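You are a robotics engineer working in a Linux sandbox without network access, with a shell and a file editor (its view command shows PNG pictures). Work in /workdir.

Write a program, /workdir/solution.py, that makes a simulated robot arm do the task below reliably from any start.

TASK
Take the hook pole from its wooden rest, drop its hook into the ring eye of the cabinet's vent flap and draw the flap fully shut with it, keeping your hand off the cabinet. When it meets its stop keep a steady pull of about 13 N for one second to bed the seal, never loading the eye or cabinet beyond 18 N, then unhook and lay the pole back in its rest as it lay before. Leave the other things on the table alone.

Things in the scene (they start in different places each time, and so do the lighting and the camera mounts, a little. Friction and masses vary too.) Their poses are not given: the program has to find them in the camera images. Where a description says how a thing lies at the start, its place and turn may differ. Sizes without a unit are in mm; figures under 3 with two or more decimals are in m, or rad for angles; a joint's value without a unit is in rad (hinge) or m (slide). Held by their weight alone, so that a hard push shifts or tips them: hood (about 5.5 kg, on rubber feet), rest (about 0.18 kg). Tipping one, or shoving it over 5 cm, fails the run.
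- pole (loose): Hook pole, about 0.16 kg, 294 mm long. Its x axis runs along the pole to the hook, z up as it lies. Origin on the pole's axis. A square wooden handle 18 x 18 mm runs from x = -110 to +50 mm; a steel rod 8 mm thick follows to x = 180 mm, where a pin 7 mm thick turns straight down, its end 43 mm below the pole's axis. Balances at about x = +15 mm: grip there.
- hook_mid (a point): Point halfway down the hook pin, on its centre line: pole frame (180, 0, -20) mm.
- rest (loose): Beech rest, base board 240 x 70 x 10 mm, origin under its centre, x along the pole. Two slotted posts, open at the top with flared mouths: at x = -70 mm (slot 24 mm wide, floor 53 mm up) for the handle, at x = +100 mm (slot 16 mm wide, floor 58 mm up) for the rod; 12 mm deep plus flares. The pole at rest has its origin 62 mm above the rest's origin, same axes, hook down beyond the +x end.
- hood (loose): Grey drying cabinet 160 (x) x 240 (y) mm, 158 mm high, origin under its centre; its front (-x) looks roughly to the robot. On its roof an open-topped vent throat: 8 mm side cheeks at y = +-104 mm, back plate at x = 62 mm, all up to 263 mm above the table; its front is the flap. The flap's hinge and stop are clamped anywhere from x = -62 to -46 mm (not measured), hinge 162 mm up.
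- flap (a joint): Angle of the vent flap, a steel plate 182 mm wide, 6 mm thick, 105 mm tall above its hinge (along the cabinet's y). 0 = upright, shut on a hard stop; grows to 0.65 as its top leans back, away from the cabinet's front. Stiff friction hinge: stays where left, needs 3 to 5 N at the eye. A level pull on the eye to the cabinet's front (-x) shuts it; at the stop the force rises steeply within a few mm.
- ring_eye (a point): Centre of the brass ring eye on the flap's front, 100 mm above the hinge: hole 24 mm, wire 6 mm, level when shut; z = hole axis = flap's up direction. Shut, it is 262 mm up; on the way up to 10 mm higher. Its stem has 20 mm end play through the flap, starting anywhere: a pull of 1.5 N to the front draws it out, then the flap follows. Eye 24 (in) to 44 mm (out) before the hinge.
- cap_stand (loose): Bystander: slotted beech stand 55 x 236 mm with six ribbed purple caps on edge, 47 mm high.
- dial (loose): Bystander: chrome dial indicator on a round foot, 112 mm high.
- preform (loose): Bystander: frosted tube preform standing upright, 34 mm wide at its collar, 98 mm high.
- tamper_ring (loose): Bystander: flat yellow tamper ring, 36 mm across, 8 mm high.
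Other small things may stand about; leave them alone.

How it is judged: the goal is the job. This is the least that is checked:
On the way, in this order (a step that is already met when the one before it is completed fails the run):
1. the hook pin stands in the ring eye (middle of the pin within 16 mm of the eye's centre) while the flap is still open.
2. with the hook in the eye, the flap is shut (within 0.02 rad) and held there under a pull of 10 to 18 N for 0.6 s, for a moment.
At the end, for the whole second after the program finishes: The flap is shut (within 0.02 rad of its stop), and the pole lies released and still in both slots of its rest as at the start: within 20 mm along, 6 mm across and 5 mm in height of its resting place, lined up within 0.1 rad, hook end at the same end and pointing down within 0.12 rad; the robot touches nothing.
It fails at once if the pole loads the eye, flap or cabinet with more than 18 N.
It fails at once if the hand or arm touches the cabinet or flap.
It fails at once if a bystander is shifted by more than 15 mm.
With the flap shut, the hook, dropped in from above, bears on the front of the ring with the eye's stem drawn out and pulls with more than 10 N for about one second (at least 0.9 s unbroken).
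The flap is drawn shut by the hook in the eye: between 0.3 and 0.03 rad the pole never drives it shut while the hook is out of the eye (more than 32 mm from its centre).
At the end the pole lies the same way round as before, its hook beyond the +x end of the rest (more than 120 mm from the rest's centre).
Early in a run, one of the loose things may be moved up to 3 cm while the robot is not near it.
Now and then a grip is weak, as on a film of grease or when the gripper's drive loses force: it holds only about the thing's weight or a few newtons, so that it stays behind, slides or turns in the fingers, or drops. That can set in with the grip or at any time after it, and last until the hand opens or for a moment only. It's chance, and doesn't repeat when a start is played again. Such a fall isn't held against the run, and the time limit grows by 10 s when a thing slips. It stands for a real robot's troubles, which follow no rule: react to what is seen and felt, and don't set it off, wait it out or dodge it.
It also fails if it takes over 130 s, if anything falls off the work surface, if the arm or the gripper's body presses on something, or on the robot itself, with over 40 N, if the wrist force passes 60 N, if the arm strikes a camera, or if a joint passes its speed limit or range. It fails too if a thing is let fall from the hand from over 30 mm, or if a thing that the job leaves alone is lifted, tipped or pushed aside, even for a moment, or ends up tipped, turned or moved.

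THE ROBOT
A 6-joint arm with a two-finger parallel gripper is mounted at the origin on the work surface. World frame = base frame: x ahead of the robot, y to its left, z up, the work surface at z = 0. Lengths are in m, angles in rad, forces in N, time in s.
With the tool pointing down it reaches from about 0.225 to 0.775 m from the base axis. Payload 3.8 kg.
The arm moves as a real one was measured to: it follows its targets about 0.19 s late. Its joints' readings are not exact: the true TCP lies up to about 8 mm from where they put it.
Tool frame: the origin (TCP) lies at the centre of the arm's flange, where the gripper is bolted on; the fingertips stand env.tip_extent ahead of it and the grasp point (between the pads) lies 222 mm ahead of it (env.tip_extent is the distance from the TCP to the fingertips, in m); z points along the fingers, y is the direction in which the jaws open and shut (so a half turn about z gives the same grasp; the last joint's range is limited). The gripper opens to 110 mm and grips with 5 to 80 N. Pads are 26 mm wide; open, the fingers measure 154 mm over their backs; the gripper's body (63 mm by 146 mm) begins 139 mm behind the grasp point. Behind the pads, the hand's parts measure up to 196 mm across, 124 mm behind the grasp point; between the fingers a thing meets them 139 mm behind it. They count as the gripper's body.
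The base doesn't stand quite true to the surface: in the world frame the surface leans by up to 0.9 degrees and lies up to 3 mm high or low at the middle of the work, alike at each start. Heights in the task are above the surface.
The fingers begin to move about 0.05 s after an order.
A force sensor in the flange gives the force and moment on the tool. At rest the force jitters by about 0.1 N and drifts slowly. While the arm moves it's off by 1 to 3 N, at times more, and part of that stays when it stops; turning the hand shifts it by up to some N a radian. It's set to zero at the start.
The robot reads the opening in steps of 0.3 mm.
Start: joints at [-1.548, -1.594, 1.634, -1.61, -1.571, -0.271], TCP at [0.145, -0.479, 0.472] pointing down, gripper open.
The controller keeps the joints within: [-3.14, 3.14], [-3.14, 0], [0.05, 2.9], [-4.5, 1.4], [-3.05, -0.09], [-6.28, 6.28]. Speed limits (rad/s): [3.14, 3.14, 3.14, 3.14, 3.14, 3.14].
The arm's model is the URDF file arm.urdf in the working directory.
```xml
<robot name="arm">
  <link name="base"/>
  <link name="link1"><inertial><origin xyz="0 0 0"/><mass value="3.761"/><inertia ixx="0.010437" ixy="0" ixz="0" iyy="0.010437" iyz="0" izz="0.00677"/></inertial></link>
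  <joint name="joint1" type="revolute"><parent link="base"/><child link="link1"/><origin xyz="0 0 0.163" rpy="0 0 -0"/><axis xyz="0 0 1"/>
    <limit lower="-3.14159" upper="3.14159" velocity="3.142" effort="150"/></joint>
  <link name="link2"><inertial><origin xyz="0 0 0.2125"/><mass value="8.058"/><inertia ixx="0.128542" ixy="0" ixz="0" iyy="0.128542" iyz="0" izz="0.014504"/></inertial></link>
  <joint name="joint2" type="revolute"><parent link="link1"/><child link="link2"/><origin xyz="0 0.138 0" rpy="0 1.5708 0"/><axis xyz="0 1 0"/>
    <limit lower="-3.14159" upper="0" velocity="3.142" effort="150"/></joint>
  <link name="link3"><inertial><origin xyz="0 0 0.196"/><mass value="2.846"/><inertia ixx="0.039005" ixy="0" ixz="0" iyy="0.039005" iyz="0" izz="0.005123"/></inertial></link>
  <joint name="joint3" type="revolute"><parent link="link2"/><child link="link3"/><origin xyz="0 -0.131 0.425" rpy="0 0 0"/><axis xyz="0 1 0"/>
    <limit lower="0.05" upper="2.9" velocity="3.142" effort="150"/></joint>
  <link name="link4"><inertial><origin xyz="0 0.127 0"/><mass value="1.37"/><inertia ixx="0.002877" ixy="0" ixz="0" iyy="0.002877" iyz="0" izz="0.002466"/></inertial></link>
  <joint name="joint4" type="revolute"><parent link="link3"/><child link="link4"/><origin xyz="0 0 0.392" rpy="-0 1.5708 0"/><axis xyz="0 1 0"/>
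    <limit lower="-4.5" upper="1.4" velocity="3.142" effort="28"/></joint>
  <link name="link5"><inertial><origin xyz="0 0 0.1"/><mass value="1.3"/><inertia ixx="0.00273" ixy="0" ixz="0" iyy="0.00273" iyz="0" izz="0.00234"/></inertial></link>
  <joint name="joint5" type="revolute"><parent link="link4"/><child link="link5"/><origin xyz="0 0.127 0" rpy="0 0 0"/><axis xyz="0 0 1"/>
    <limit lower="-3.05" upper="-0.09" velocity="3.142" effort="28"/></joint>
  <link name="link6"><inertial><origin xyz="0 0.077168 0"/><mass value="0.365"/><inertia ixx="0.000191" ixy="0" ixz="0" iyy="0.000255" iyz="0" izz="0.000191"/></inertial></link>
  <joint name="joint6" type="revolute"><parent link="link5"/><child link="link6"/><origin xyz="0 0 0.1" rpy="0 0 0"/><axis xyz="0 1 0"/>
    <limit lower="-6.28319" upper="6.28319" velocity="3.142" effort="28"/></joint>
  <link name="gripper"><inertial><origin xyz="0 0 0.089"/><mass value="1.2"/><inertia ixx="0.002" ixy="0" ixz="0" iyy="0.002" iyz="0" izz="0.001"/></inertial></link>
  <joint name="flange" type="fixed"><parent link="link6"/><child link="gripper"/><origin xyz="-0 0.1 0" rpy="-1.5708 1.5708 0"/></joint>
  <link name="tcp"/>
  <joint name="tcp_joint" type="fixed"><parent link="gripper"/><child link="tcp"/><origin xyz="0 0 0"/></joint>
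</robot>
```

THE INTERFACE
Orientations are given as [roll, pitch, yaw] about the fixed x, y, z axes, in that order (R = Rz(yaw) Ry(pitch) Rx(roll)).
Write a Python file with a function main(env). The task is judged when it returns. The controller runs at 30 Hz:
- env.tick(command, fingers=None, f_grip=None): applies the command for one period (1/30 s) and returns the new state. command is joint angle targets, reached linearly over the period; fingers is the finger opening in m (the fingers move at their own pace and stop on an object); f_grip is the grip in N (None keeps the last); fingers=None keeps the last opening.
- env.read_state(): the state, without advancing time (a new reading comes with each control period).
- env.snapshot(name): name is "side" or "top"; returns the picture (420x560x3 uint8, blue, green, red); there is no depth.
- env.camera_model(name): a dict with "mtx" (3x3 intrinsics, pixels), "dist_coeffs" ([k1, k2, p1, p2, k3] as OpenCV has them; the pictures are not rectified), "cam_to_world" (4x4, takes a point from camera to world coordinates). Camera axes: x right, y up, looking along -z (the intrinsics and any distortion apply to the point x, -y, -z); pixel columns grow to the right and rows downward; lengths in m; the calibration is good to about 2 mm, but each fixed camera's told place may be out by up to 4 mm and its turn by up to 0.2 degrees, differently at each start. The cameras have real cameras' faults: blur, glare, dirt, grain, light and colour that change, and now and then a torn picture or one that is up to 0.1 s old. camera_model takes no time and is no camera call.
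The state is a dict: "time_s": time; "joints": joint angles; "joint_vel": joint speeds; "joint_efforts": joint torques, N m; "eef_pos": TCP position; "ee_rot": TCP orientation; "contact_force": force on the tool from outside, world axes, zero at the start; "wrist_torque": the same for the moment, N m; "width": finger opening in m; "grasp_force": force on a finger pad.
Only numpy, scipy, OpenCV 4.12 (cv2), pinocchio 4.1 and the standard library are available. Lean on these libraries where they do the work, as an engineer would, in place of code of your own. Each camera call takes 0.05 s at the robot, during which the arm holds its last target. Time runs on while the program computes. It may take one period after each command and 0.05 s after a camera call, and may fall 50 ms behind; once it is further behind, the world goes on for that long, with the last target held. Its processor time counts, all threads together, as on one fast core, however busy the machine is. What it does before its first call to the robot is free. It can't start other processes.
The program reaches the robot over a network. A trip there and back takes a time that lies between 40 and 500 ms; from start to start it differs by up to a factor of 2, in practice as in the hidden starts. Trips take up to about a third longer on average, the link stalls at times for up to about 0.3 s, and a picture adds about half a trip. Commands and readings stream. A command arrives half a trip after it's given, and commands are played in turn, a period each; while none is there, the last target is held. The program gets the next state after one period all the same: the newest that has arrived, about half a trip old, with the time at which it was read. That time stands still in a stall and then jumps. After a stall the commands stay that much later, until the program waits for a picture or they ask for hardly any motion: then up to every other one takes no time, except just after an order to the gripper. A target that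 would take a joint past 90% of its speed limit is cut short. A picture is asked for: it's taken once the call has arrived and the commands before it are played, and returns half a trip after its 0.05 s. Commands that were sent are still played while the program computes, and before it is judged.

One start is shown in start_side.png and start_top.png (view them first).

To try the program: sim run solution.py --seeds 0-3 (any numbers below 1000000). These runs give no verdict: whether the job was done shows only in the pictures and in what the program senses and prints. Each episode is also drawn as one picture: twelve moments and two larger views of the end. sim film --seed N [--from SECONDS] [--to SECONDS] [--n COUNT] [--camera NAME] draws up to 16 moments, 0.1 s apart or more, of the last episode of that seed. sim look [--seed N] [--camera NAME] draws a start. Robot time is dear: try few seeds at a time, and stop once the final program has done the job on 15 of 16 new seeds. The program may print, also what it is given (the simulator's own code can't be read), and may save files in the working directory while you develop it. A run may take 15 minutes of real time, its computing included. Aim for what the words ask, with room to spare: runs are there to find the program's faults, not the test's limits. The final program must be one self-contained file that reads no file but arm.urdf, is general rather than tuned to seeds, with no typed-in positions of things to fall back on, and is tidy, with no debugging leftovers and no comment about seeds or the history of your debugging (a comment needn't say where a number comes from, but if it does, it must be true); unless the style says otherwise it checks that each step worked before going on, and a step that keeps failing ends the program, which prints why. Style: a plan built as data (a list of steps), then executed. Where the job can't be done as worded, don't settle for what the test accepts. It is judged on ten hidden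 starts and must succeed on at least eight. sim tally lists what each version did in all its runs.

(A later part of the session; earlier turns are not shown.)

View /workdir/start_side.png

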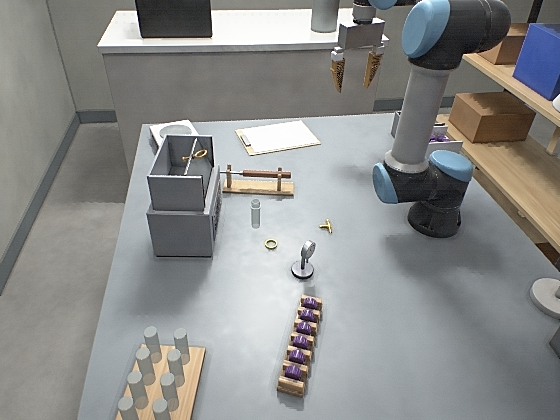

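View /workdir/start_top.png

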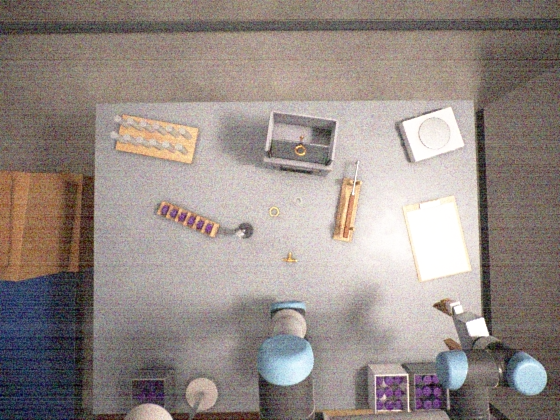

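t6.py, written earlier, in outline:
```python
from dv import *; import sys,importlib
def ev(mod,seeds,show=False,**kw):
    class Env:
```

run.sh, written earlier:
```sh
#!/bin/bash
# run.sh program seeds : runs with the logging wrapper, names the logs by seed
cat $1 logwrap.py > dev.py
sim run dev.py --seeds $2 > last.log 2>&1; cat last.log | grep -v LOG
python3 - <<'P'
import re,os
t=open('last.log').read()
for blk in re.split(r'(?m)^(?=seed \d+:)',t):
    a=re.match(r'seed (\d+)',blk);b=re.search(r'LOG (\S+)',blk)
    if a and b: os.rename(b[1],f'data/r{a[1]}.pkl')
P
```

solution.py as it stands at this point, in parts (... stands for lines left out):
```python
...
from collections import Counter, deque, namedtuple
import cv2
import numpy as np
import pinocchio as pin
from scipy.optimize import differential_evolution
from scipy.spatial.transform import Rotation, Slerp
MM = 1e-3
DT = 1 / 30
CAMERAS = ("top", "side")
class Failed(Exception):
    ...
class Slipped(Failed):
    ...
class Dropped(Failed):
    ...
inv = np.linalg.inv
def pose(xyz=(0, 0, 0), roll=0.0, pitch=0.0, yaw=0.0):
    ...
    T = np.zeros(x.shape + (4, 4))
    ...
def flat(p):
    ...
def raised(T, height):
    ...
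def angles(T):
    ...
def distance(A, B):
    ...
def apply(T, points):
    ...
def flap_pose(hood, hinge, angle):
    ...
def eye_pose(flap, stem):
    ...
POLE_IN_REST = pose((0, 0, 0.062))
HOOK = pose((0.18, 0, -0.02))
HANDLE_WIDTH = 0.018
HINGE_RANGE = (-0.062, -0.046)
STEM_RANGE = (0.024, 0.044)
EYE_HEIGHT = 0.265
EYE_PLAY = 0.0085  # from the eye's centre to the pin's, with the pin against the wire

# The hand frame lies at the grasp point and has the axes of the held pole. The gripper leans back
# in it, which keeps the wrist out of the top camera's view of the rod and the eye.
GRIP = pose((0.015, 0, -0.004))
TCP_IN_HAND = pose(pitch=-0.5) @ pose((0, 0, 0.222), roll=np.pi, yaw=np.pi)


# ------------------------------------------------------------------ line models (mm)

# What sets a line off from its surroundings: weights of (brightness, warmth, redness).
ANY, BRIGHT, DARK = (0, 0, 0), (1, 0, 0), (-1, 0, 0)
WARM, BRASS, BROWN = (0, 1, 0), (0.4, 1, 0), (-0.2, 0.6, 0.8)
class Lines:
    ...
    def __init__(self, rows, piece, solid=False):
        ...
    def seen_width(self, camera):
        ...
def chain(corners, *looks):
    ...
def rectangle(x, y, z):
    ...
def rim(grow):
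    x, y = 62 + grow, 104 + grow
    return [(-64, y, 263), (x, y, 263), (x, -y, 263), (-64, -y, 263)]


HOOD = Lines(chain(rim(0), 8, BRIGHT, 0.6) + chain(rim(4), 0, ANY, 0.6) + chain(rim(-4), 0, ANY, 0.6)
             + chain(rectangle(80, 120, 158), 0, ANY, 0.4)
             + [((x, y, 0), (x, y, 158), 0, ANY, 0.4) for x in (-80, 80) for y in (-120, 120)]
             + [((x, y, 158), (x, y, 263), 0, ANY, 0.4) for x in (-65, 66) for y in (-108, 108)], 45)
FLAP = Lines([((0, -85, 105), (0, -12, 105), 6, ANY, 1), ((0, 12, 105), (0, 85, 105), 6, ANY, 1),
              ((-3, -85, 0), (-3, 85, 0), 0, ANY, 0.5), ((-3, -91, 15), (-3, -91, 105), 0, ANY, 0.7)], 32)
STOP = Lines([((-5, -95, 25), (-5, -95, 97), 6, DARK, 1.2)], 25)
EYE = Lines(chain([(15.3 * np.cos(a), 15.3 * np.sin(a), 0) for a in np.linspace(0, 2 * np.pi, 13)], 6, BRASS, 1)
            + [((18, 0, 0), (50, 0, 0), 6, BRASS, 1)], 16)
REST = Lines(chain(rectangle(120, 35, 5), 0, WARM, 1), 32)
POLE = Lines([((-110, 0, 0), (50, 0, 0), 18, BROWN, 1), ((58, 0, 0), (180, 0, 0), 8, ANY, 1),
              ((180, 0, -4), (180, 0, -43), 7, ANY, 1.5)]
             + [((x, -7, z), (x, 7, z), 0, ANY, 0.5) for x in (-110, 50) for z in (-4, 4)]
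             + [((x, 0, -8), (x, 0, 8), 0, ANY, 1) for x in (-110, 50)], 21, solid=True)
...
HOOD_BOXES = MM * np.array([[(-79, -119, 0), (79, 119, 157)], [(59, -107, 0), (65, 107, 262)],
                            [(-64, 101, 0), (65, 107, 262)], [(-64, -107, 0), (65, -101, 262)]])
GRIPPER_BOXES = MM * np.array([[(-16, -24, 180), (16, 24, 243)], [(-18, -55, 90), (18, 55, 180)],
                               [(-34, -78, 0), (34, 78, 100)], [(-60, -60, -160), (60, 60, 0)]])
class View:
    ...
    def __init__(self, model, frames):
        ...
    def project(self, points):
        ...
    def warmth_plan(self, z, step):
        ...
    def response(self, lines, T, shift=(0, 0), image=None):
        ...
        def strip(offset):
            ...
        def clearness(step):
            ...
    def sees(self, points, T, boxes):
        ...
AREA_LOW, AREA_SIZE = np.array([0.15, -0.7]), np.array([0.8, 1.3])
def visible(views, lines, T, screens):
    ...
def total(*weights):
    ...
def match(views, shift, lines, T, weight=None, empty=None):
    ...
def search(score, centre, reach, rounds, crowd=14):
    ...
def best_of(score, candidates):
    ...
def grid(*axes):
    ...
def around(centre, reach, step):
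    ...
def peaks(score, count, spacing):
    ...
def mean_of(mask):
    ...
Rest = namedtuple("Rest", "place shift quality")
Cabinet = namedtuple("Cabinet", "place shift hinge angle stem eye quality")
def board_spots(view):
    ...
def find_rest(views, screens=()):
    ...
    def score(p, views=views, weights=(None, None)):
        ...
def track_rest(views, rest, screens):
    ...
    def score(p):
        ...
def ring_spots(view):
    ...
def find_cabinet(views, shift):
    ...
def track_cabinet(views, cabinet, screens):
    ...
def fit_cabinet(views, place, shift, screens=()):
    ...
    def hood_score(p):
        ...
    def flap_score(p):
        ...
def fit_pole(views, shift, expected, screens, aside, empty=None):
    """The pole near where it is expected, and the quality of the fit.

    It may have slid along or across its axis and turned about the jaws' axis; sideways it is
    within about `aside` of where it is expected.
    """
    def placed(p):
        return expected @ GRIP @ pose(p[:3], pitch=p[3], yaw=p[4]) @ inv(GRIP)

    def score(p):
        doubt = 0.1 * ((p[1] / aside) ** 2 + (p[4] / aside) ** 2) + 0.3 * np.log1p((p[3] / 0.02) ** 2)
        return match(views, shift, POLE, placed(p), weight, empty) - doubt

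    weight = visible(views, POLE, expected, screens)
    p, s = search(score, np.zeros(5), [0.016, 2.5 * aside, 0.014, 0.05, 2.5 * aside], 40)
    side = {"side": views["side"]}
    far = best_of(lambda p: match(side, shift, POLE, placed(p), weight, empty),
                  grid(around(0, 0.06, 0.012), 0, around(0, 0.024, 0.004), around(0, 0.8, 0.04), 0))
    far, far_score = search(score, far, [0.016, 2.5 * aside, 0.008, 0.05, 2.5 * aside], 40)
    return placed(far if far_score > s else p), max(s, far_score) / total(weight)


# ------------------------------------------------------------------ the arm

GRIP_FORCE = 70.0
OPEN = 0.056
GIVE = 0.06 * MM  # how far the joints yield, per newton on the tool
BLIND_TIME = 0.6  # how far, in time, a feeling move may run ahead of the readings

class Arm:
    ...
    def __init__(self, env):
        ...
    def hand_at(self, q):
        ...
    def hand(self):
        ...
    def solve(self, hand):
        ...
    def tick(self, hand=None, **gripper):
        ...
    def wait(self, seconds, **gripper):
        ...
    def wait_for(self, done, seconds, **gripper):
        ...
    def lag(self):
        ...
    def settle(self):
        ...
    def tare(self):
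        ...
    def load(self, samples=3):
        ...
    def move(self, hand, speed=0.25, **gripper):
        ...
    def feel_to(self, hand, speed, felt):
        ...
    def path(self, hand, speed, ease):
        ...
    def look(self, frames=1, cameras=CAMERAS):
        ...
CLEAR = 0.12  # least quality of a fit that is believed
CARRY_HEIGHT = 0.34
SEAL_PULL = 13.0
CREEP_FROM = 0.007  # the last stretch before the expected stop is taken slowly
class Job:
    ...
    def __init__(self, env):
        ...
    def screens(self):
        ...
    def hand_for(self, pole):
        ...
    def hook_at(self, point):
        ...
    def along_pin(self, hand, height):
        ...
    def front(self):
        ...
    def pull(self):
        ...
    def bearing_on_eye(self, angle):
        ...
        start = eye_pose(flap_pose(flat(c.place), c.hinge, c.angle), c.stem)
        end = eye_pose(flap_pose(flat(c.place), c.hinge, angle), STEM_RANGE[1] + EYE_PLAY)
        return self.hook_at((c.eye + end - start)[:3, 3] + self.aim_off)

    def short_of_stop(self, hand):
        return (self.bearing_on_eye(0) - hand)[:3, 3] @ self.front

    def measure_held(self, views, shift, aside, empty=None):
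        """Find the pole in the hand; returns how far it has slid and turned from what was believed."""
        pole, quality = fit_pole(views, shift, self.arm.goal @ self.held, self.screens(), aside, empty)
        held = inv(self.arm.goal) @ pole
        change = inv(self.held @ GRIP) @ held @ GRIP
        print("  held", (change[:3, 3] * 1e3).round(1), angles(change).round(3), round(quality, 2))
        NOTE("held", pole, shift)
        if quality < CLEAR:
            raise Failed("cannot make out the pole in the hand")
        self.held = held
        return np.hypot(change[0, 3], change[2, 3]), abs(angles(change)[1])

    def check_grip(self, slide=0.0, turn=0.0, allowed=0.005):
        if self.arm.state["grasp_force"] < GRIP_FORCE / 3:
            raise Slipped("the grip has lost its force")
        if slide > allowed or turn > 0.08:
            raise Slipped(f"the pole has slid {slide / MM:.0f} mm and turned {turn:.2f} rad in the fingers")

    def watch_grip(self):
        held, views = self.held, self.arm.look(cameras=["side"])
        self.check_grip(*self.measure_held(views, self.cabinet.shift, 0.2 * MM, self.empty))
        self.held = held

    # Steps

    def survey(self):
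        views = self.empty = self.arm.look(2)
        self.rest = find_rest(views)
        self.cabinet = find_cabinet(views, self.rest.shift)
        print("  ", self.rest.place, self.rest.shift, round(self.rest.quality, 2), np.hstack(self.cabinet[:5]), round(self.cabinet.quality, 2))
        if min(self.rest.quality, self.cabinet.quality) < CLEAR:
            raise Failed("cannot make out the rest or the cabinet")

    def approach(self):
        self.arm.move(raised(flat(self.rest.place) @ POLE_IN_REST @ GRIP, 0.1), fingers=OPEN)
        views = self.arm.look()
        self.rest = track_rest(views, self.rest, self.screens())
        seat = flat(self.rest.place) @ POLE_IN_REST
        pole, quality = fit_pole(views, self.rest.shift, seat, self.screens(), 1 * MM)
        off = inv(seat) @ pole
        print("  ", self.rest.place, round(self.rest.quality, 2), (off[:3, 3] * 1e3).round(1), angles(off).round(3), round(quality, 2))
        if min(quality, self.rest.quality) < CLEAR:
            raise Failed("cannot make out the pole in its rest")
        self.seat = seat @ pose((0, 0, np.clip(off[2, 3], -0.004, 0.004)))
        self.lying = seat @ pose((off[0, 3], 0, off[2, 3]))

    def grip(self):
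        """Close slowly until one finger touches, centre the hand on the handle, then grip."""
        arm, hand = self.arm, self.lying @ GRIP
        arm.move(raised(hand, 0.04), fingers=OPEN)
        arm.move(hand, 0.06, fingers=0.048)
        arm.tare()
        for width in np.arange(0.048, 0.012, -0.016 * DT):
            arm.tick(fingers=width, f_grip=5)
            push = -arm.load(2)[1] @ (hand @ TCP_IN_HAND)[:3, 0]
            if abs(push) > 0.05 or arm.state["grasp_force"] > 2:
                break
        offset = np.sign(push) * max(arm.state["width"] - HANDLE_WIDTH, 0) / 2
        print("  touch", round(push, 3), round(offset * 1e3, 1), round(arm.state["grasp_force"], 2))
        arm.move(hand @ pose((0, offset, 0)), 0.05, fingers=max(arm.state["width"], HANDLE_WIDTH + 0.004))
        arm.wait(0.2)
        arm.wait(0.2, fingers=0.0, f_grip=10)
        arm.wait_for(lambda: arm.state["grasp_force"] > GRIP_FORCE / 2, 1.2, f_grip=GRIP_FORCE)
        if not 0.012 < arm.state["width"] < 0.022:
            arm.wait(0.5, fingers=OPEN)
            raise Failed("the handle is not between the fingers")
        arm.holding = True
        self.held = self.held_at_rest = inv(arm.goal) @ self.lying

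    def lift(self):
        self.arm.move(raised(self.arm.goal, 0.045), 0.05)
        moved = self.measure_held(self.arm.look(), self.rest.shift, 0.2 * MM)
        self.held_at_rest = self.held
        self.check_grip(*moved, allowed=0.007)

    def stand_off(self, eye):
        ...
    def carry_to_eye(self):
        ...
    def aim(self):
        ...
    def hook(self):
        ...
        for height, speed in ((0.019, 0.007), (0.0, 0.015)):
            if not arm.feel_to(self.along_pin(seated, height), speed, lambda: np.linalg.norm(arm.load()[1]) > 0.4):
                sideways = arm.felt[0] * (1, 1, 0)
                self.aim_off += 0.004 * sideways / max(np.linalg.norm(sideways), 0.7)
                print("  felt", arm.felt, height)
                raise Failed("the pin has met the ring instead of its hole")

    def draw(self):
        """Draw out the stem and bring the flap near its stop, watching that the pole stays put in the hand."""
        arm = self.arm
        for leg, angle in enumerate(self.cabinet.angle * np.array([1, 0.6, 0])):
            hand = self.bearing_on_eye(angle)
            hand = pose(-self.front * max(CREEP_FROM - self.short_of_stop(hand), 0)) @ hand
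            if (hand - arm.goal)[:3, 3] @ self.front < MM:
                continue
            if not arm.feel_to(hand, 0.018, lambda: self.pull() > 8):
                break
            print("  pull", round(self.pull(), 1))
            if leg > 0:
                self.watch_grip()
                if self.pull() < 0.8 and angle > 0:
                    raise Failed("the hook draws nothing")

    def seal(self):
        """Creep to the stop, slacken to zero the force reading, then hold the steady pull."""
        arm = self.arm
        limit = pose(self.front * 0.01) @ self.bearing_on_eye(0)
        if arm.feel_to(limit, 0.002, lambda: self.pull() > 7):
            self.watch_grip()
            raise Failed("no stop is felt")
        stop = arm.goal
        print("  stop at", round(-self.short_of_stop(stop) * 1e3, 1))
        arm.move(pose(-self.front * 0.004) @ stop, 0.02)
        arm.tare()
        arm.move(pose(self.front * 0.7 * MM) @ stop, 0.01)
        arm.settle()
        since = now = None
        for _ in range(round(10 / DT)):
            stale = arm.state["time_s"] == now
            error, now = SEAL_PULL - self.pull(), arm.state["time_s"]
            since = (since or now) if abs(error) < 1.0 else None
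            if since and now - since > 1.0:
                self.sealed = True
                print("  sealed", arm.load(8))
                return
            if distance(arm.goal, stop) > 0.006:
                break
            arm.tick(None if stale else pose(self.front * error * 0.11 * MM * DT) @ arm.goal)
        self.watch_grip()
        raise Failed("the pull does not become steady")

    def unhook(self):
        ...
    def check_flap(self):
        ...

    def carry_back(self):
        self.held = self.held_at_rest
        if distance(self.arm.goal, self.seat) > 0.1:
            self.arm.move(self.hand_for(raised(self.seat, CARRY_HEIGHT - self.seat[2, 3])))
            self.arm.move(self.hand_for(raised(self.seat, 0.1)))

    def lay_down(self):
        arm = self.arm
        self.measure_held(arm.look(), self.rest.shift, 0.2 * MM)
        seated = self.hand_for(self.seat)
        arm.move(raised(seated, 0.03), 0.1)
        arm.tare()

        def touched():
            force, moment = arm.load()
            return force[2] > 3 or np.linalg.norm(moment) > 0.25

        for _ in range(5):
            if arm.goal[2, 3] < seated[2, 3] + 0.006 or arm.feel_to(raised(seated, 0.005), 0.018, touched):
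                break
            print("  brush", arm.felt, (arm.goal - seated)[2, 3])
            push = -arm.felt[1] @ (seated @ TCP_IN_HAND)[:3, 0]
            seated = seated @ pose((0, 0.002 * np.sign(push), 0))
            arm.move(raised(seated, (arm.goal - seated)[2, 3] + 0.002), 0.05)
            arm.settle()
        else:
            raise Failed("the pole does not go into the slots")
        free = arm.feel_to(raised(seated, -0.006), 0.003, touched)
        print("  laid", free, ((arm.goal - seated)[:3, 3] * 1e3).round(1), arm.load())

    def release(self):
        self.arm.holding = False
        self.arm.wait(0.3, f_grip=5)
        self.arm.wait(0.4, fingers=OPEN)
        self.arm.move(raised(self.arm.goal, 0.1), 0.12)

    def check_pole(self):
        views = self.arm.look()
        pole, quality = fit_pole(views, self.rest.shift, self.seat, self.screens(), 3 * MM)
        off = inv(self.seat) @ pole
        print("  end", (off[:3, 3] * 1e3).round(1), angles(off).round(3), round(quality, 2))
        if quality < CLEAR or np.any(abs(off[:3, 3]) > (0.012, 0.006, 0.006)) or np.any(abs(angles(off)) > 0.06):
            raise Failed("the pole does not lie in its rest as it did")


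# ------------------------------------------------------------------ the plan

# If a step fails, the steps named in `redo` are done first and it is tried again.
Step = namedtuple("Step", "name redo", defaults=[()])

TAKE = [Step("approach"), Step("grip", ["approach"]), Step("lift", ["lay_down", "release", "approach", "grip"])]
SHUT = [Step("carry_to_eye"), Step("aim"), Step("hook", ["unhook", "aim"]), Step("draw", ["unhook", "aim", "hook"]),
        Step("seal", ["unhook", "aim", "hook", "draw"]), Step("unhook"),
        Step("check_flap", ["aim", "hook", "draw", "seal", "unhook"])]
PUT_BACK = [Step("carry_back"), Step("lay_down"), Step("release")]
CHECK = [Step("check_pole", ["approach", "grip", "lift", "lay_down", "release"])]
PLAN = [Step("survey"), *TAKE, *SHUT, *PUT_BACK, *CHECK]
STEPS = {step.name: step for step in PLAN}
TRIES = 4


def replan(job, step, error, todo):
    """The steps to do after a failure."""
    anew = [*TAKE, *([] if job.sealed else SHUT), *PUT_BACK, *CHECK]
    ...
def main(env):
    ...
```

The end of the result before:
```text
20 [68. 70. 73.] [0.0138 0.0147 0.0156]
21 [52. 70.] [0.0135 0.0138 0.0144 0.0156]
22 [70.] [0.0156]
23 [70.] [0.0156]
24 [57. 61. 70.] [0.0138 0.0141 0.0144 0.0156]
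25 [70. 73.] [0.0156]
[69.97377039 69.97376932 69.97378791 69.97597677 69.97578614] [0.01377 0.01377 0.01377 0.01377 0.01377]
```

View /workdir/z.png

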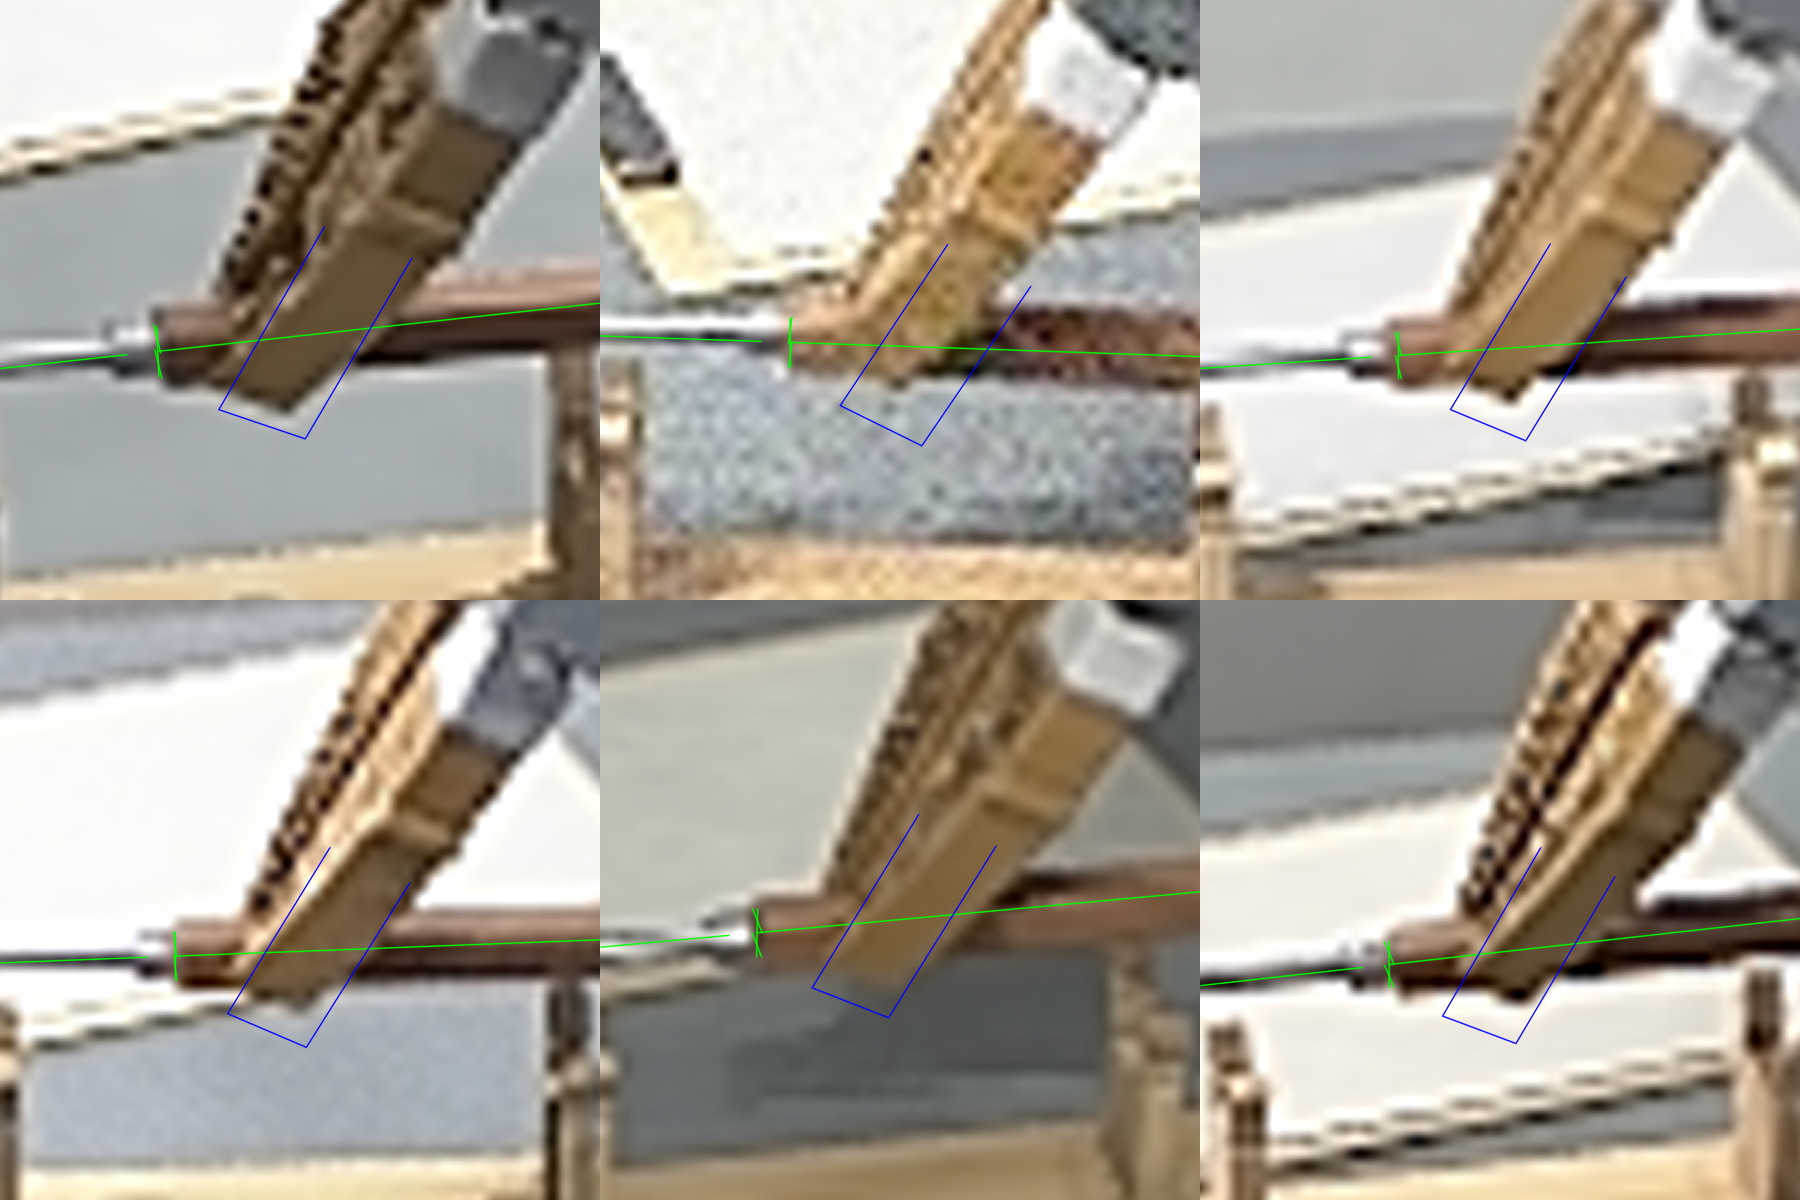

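```bash
cd /workdir; python3 - <<'E'
s=open('solution.py').read()
def rep(a,b):
    global s
    assert s.count(a)==1,(s.count(a),a); s=s.replace(a,b)
def block(a,b,new):
    global s
    i=s.index(a);j=s.index(b,i);s=s[:i]+new+s[j:]
rep("GRIP = pose((0.015, 0, -0.004))","GRIP = pose((0.015, 0, -0.012))")
rep("0, ANY, 0.5) for x in (-110, 50) for z","0, ANY, 0.8) for x in (-110, 50) for z")
rep("0, ANY, 1) for x in (-110, 50)]","0, ANY, 1.6) for x in (-110, 50)]")
block("    def placed(p)","# ------------------------------------------------------------------ the arm",'''    def placed(p):
        return expected @ GRIP @ pose(pitch=p[3], yaw=p[4]) @ pose(p[:3]) @ inv(GRIP)

    def score(p, views=views):
        doubt = (0.1 * ((p[1] / aside) ** 2 + (p[4] / aside) ** 2) + 0.3 * np.log1p((p[3] / 0.02) ** 2)
                 + 0.1 * np.log1p((p[0] ** 2 + p[2] ** 2) / aside / 0.02))
        return match(views, shift, POLE, placed(p), weight, empty) - np.minimum(doubt, 1.5)

    weight = visible(views, POLE, expected, screens)
    near = search(score, np.zeros(5), [0.016, 2.5 * aside, 0.014, 0.05, 2.5 * aside], 40)
    p = best_of(lambda p: score(p, {"side": views["side"]}),
                grid(around(0, 0.03, 0.03), 0, around(0, 0.024, 0.004), around(0, 1.6, 0.04), 0))
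    p = best_of(score, grid(around(0, 0.09, 0.003), 0, around(p[2], 0.003, 0.003), around(p[3], 0.02, 0.02), 0))
    far = search(score, p, [0.008, 2.5 * aside, 0.008, 0.05, 2.5 * aside], 30)
    p, s = max(near, far, key=lambda fit: fit[1])
    return placed(p), s / total(weight)


''')
block("    def watch_grip","    # Steps",'''    def watch_grip(self):
        """Check in the side picture that the pole has stayed put in the hand; a doubt gets a second look."""
        held = self.held
        for frames in (1, 2):
            views = self.arm.look(frames, ["side"])
            self.held = held
            slide, turn = self.measure_held(views, self.cabinet.shift, 0.2 * MM, self.empty)
            if slide < 0.004 and turn < 0.05:
                break
        self.check_grip(slide, turn)
        self.held = held

    def propped(self, pitch):
        """Hand pose that stands the pole, at this pitch, on its lower end in line with the slots."""
        tip, butt = np.array([[0.18, 0, -0.043], [-0.11, 0, -0.009]])
        end = np.array([tip[0] if pitch > 0 else butt[0], 0, 0])
        pole = pose(end, pitch=pitch) @ pose(-end)
        ends_sink = [-0.062 - apply(pole, tip)[2], -0.052 - apply(pole, butt)[2]]
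        slots_sink = [(x - end[0]) * np.tan(pitch) for x in (-0.07, 0.1)]
        hand = self.hand_for(self.seat @ raised(pole, max(ends_sink + slots_sink)))
        lean = angles(inv(self.seat) @ hand)[1]
        return hand @ pose(pitch=np.clip(lean, -0.35, 0.5) - lean)  # beyond this the pole turns in the fingers

''')
rep("allowed=0.005","allowed=0.0055")
block("        self.lying = seat @","    def grip(self)",'''        askew = abs(off[1, 3]) > 0.003 or np.any(abs(angles(off)) > 0.04)
        self.lying = pole if askew else seat @ pose((off[0, 3], 0, off[2, 3]))

''')
rep("self.screens(), 1 * MM)","self.screens(), 3 * MM)")
rep('''        self.seat = seat @ pose((0, 0, np.clip(off[2, 3], -0.004, 0.004)))
''','''        self.seat = seat @ pose((0, 0, np.clip(off[2, 3], -0.003, 0.003)))
''')
rep('''        moved = self.measure_held(self.arm.look(), self.rest.shift, 0.2 * MM)
        self.held_at_rest = self.held
        self.check_grip(*moved, allowed=0.007)''','''        self.check_grip(*self.measure_held(self.arm.look(), self.rest.shift, 0.2 * MM), allowed=0.007)
        self.held = self.held_at_rest''')
block("    def draw(self)","    def seal(self)",'''    def draw(self):
        """Draw out the stem and bring the flap near its stop, watching that the pole stays put in the hand."""
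        arm, opening = self.arm, self.cabinet.angle
        for leg, angle in enumerate(np.linspace(opening, CREEP_FROM / 0.1, int(max(opening, 0) / 0.17) + 2)):
            hand = self.bearing_on_eye(angle)
            hand = pose(-self.front * max(CREEP_FROM - self.short_of_stop(hand), 0)) @ hand
            if (hand - arm.goal)[:3, 3] @ self.front < MM:
                continue
            if not arm.feel_to(hand, 0.018, lambda: self.pull() > 8):
                break
            print("  pull", round(self.pull(), 1))
            if leg > 0:
                self.watch_grip()
                if self.pull() < 0.8 and opening - angle > 0.1:
                    raise Failed("the hook draws nothing")

''')
rep('''            self.arm.move(self.hand_for(raised(self.seat, 0.1)))''','''            self.arm.move(self.hand_for(raised(self.seat, 0.2)))''')
block("    def lay_down","        def touched",'''    def line_up(self):
        """See how the pole sits in the hand. If it has moved, look again close above the rest."""
        slide, turn = self.measure_held(self.arm.look(), self.rest.shift, 0.2 * MM)
        if slide < 0.005 and turn < 0.04:
            self.held = self.held_at_rest
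        else:
            self.arm.move(raised(self.propped(self.pole_pitch()), 0.04), 0.1)
            self.measure_held(self.arm.look(2), self.rest.shift, 0.2 * MM)

    def lay_down(self):
        arm, pitch = self.arm, self.pole_pitch()
        if abs(pitch) < 0.08:
            self.lower_into_slots()
            return
        arm.tare()
        for angle in np.linspace(pitch, 0, int(abs(pitch) / 0.15) + 2):
            if not arm.feel_to(self.propped(angle), 0.02, lambda: np.linalg.norm(arm.load()[0]) > 20):
                raise Failed("the pole will not turn level")

    def lower_into_slots(self):
        arm, seated = self.arm, self.hand_for(self.seat)
        arm.move(raised(seated, 0.028), 0.15)
        arm.tare()

''')
rep('''    def measure_held(''','''    def pole_pitch(self):
        return angles(inv(self.seat) @ self.arm.goal @ self.held)[1]

    def measure_held(''')
rep("raised(seated, 0.005), 0.018","raised(seated, 0.005), 0.015")
rep("raised(seated, -0.006), 0.003","raised(seated, -0.006), 0.004")
rep('''Step("lift", ["lay_down",''','''Step("lift", ["line_up", "lay_down",''')
rep('''Step("carry_back"), Step("lay_down"),''','''Step("carry_back"), Step("line_up"), Step("lay_down", ["rise", "line_up"]),''')
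rep('''"lift", "lay_down", "release"])]''','''"lift", "line_up", "lay_down", "release"])]''')
rep('''    def release(self)''','''    def rise(self):
        self.arm.move(raised(self.arm.goal, 0.05), 0.06)

    def release(self)''')
rep("STEPS = {step.name: step for step in PLAN}","STEPS = {step.name: step for step in [*PLAN, Step(\"rise\")]}")
open('solution.py','w').write(s)
E
python3 - <<'E'
import t6
t6.ev('solution',(0,1,3,11,21,23,25))
E
./run.sh solution.py 30-37 > o.txt; grep -vE "^ +[0-9.]+ s  |drawn|printed|pull " o.txt
```

```text
solution {} [0.77, 0.15, 0.94, 4.73, 0.66]
seed 30: ran (73.61 s, 5.27 s of it while the program computed)
  peaks (forces smoothed over 0.04 s; joint_speed as a share of its limit): {'wrist_N': 16.06, 'joint_speed': 0.27}
       [ 0.39  -0.372 -0.194] [-1.982  0.168] 0.28 [ 0.671 -0.004  0.335 -3.359 -0.824 -0.052  0.434  0.04 ] 0.26
       [ 0.39  -0.372 -0.194] 0.24 [ 0.4 -0.7  0.7] [0.    0.01  0.001] 0.34
      touch 0.081 2.3 0.13
      held [-1.2 -0.1 -1.1] [-0.    -0.006 -0.   ] 0.34
       [ 0.688  0.008  0.337 -3.471 -0.898 -0.053  0.446  0.04 ] 0.26 [17.2 11.8  0.4]
      held [-5.  -0.8 -6.5] [ 0.     0.01  -0.001] 0.29
      held [ 3.5  0.  -3.6] [-0.    -0.009  0.   ] 0.38
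      held [ 3.5  0.  -3.5] [-0.   -0.01  0.  ] 0.38
      held [ 3.6  0.  -3.3] [-0.    -0.013 -0.   ] 0.39
      held [ 3.6  0.  -3.3] [-0.    -0.013 -0.   ] 0.39
      held [ 3.6  0.  -3.5] [-0.    -0.012 -0.   ] 0.38
      held [ 3.6  0.  -3.6] [-0.    -0.012 -0.   ] 0.37
      stop at 2.5
      sealed (array([12.259,  3.51 , -3.52 ]), array([ 0.855, -3.14 , -0.1  ]))
       [ 0.688  0.008  0.338 -3.258 -0.469 -0.058  0.082  0.045] 0.24
      held [ 1.8 -0.  -0.6] [-0.    -0.025 -0.   ] 0.27
      laid False [0.  0.  2.1] (array([-1.127,  0.82 ,  7.824]), array([ 0.106, -0.666,  0.124]))
      end [ 2.5 -2.9 -1.1] [-0.     0.003  0.   ] 0.33
    Done: the flap is shut and the pole is back in its rest.
seed 31: ran (60.15 s, 4.39 s of it while the program computed)
  peaks (forces smoothed over 0.04 s; joint_speed as a share of its limit): {'wrist_N': 14.12, 'joint_speed': 0.29}
       [ 0.466 -0.143 -0.122] [ 2.478 -0.086] 0.24 [ 0.725  0.148  0.13   2.972 -1.703 -0.051  0.465  0.035] 0.29
       [ 0.466 -0.143 -0.122] 0.18 [-0.3 -0.3  1. ] [-0.     0.005  0.   ] 0.28
      touch -0.0 -1.3 0.0
      held [-0.9 -0.   0. ] [-0.    -0.002  0.   ] 0.27
       [ 0.71   0.156  0.129  3.036 -1.554 -0.051  0.467  0.035] 0.3 [-15.5   7.2  -0.4]
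      held [-4.1 -2.1 -4.9] [-0.    -0.002 -0.003] 0.28
      held [-0.4 -0.  -0.3] [ 0.    -0.003  0.   ] 0.3
      held [ 0.5 -0.  -0. ] [-0.    -0.005  0.   ] 0.31
      held [ 0.3 -0.  -1.6] [0.   0.01 0.  ] 0.29
      stop at 1.4
      sealed (array([12.82 ,  1.658, -4.507]), array([ 0.549, -3.202,  0.106]))
       [ 0.71   0.155  0.125  3.143 -1.446 -0.056  0.044  0.044] 0.25
      held [-2.4 -0.1 -0.5] [-0.     0.001  0.   ] 0.28
      laid False [ 0.1 -0.  -0.1] (array([-2.234,  0.991,  8.875]), array([ 0.079, -0.652,  0.083]))
      end [ 0.  -2.2 -0.4] [ 0.    -0.001 -0.   ] 0.27
    Done: the flap is shut and the pole is back in its rest.
seed 32: ran (83.31 s, 5.19 s of it while the program computed)
  peaks (forces smoothed over 0.04 s; joint_speed as a share of its limit): {'wrist_N': 16.87, 'joint_speed': 0.3}
       [ 0.491 -0.128 -0.147] [-1.222  0.566] 0.25 [ 0.691  0.18  -0.077 -1.503 -1.73  -0.052  0.527  0.039] 0.27
       [ 0.491 -0.128 -0.147] 0.23 [0.9 0.  0.2] [0.    0.003 0.   ] 0.3
      touch -0.07 -3.1 0.13
             failed: the fingers have closed on nothing
       [ 0.491 -0.128 -0.147] 0.24 [0.9 0.3 0.1] [-0.     0.001 -0.   ] 0.3
      touch -0.059 -3.2 0.2
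      held [-0.4  0.  -0.5] [0.    0.015 0.   ] 0.3
       [ 0.716  0.188 -0.072 -1.331 -1.87  -0.052  0.532  0.039] 0.3 [24.7  7.9  0.1]
      held [-1.9  1.  -5.4] [-0.    -0.    -0.002] 0.31
      held [0.6 0.  1.1] [-0.    -0.004  0.   ] 0.34
      held [ 0.4 -0.   0.6] [-0. -0. -0.] 0.36
      held [-0.3 -0.   0.5] [-0.     0.001 -0.   ] 0.36
      held [ 0.4 -0.   0.6] [-0.    -0.001  0.   ] 0.35
      stop at -1.1
      sealed (array([12.616, -0.952, -4.809]), array([-0.195, -3.434,  0.049]))
       [ 0.716  0.188 -0.075 -1.196 -1.998 -0.052 -0.002  0.044] 0.25
      held [-1.9  0.1  1.4] [ 0.   -0.01 -0.  ] 0.32
      laid False [ 0.1 -0.  -0.1] (array([-1.402,  0.546,  7.195]), array([-0.033, -0.781,  0.05 ]))
      end [-0.8  0.4  0.5] [-0.    -0.006  0.   ] 0.29
    Done: the flap is shut and the pole is back in its rest.
seed 33: ran (64.75 s, 4.57 s of it while the program computed)
  peaks (forces smoothed over 0.04 s; joint_speed as a share of its limit): {'wrist_N': 14.65, 'joint_speed': 0.37}
       [ 0.488 -0.249 -0.197] [-0.062  1.68 ] 0.2 [ 0.628  0.05  -0.401  0.77   1.117 -0.052  0.468  0.026] 0.26
       [ 0.488 -0.249 -0.197] 0.26 [-0.9  0.2  0.3] [ 0. -0.  0.] 0.24
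      touch 0.067 2.9 0.21
      held [-1.5  0.  -2.8] [-0.    -0.002  0.   ] 0.23
       [ 0.63   0.068 -0.4    0.663  0.912 -0.053  0.483  0.027] 0.29 [ 1.3 17.8 -0.3]
      held [-2.3  3.7 -5.6] [ 0.    -0.003  0.   ] 0.28
      held [ 0.3 -0.   2.9] [ 0.    -0.006  0.   ] 0.26
      held [-0.1  0.  -0.7] [-0.     0.025  0.   ] 0.19
      held [ 0.9 -0.   0.9] [0.    0.005 0.   ] 0.19
      stop at -1.2
      sealed (array([12.406, -3.275, -5.575]), array([-0.933, -3.269,  0.307]))
       [ 0.63   0.068 -0.393  0.654  0.876 -0.053  0.     0.044] 0.31
      held [-2.7  0.  -4.2] [-0.    -0.003 -0.   ] 0.25
      held [ 0.5 -0.   0.8] [-0.     0.001 -0.   ] 0.23
      laid False [ 0.   0.  -3.4] (array([-1.366,  0.627,  6.793]), array([ 0.014, -0.635,  0.074]))
      end [ 0.9 -1.  -1.8] [ 0. -0. -0.] 0.23
    Done: the flap is shut and the pole is back in its rest.
seed 34: ran (69.28 s, 4.17 s of it while the program computed)
  peaks (forces smoothed over 0.04 s; joint_speed as a share of its limit): {'wrist_N': 19.44, 'joint_speed': 0.27}
       [ 0.463 -0.295  0.097] [1.506 1.131] 0.3 [ 0.63   0.135  0.48   0.092  1.297 -0.053  0.506  0.035] 0.27
       [ 0.463 -0.295  0.097] 0.24 [-0.4 -0.5  0.2] [0.    0.009 0.   ] 0.35
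      touch 0.073 4.3 0.14
      held [-0.2  0.  -1.2] [-0.    -0.003 -0.   ] 0.36
       [ 0.613  0.144  0.476  0.443  1.101 -0.053  0.508  0.037] 0.28 [-19.1   9.4   1.1]
      held [-6.4 -0.6 -6.1] [ 0.     0.002 -0.005] 0.43
      held [ 0.6 -0.  -0.4] [ 0.    -0.005  0.   ] 0.37
      held [ 0.3  0.  -0.6] [-0.   -0.01 -0.  ] 0.36
      held [ 0.4  0.  -0.5] [ 0.    -0.008 -0.   ] 0.35
      stop at 4.4
      sealed (array([12.44 ,  4.096, -3.808]), array([ 1.013, -3.059, -0.301]))
       [ 0.613  0.144  0.483  0.63   1.04  -0.055  0.005  0.042] 0.27
      held [-0.8 -0.  -2. ] [ 0.     0.001 -0.   ] 0.33
      laid False [ 0. -0.  0.] (array([-2.117,  0.833,  8.838]), array([ 0.413, -0.757,  0.177]))
      end [-0.2 -3.2 -2.3] [-0.    -0.007 -0.001] 0.35
    Done: the flap is shut and the pole is back in its rest.
seed 35: ran (66.52 s, 4.33 s of it while the program computed)
  peaks (forces smoothed over 0.04 s; joint_speed as a share of its limit): {'wrist_N': 23.54, 'joint_speed': 0.46}
       [ 0.417 -0.197  0.075] [0.948 1.874] 0.29 [ 0.72  -0.009 -0.241  0.925  1.143 -0.059  0.489  0.031] 0.24
       [ 0.417 -0.197  0.075] 0.26 [-1.  -0.4  0.7] [ 0.    -0.002 -0.   ] 0.31
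      touch 0.076 2.5 0.11
      held [-0.1 -0.  -0.2] [ 0.    -0.004 -0.   ] 0.37
       [ 0.739 -0.015 -0.238  0.885  1.067 -0.059  0.407  0.021] 0.25 [19.6 -5.8 -1.6]
      held [-1.   1.8 -5. ] [ 0.    -0.007 -0.003] 0.41
      held [ 1.4 -0.   0.5] [ 0.   -0.01 -0.  ] 0.42
      held [ 1.8 -0.   0.3] [ 0.    -0.007  0.   ] 0.43
      held [ 0.6 -0.   0.4] [ 0.    -0.001 -0.   ] 0.41
      stop at 0.2
      sealed (array([12.715, -2.334, -3.886]), array([-0.546, -3.257,  0.164]))
       [ 0.739 -0.015 -0.234  0.916  0.781 -0.06  -0.007  0.044] 0.29
      held [-0.7  0.  -1.2] [-0.    -0.003  0.   ] 0.38
      laid False [0. 0. 0.] (array([-2.937,  1.61 , 11.929]), array([ 0.463, -0.96 ,  0.194]))
      end [ 0.5 -0.9 -0.2] [ 0.    -0.004 -0.   ] 0.32
    Done: the flap is shut and the pole is back in its rest.
seed 36: ran (61.58 s, 4.38 s of it while the program computed)
  peaks (forces smoothed over 0.04 s; joint_speed as a share of its limit): {'wrist_N': 17.26, 'joint_speed': 0.4}
       [ 0.395 -0.206 -0.143] [0.051 0.981] 0.3 [ 0.647 -0.01  -0.31  -0.431 -0.295 -0.054  0.472  0.032] 0.35
       [ 0.395 -0.206 -0.143] 0.28 [1.3 0.5 0.8] [-0.     0.005  0.001] 0.34
      touch 0.065 4.9 0.2
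      held [-0.6 -0.  -1.2] [-0.     0.004 -0.   ] 0.34
       [ 0.648 -0.03  -0.309 -0.358 -0.256 -0.053  0.468  0.032] 0.35 [  0.8 -20.6  -0.6]
      held [-2.7  1.6 -4.4] [-0.    -0.005 -0.004] 0.49
      held [ 0.5 -0.  -0.2] [-0.     0.001 -0.   ] 0.39
      held [0.4 0.  0. ] [-0.    -0.001 -0.   ] 0.41
      held [ 0.2 -0.   0.1] [-0.    -0.004  0.   ] 0.46
      stop at -0.7
      sealed (array([12.387, -3.224, -4.325]), array([-0.796, -3.192,  0.162]))
       [ 0.648 -0.03  -0.308 -0.228 -0.294 -0.051 -0.009  0.043] 0.36
      held [-1.4  0.  -1.5] [0.    0.007 0.   ] 0.37
      laid False [ 0.1 -0.1 -0. ] (array([-2.667,  0.979, 11.054]), array([ 0.094, -0.978,  0.121]))
      end [-0.2 -0.2 -0.6] [0.    0.001 0.   ] 0.35
    Done: the flap is shut and the pole is back in its rest.
seed 37: ran (66.36 s, 4.57 s of it while the program computed)
  peaks (forces smoothed over 0.04 s; joint_speed as a share of its limit): {'wrist_N': 19.89, 'joint_speed': 0.37}
       [ 0.391 -0.34   0.074] [-0.156  0.251] 0.3 [ 0.679 -0.    -0.128 -0.267  0.042 -0.057  0.52   0.028] 0.27
       [ 0.391 -0.34   0.074] 0.23 [-0.3  0.5 -0.3] [ 0.    -0.008  0.   ] 0.34
      touch 0.058 2.6 0.19
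      held [-1.8 -0.  -2.5] [ 0.    -0.006 -0.   ] 0.34
       [ 0.658 -0.013 -0.128 -0.276  0.412 -0.057  0.523  0.029] 0.27 [-21.8 -12.3   1.5]
      held [-0.2  0.3 -2.8] [ 0.    -0.017 -0.003] 0.35
      held [-1.4  0.   0.2] [ 0.    -0.002 -0.   ] 0.41
      held [-1.5 -0.  -0.2] [ 0. -0.  0.] 0.39
      held [-1.6 -0.   0.7] [ 0.    -0.009 -0.   ] 0.35
      held [-1.1  0.   0.3] [-0.    -0.005  0.   ] 0.33
      stop at -1.5
      sealed (array([12.813, -1.119, -4.116]), array([-0.333, -3.333,  0.066]))
       [ 0.658 -0.012 -0.117 -0.206 -0.072 -0.058 -0.003  0.043] 0.27
      held [-1.1  0.  -1.3] [ 0.    -0.016  0.   ] 0.38
      laid False [ 0. -0. -0.] (array([-2.782,  0.92 , 10.946]), array([ 0.481, -0.999,  0.238]))
      end [-0.9 -1.2 -1. ] [-0.    -0.015 -0.   ] 0.33
    Done: the flap is shut and the pole is back in its rest.
8 run
```

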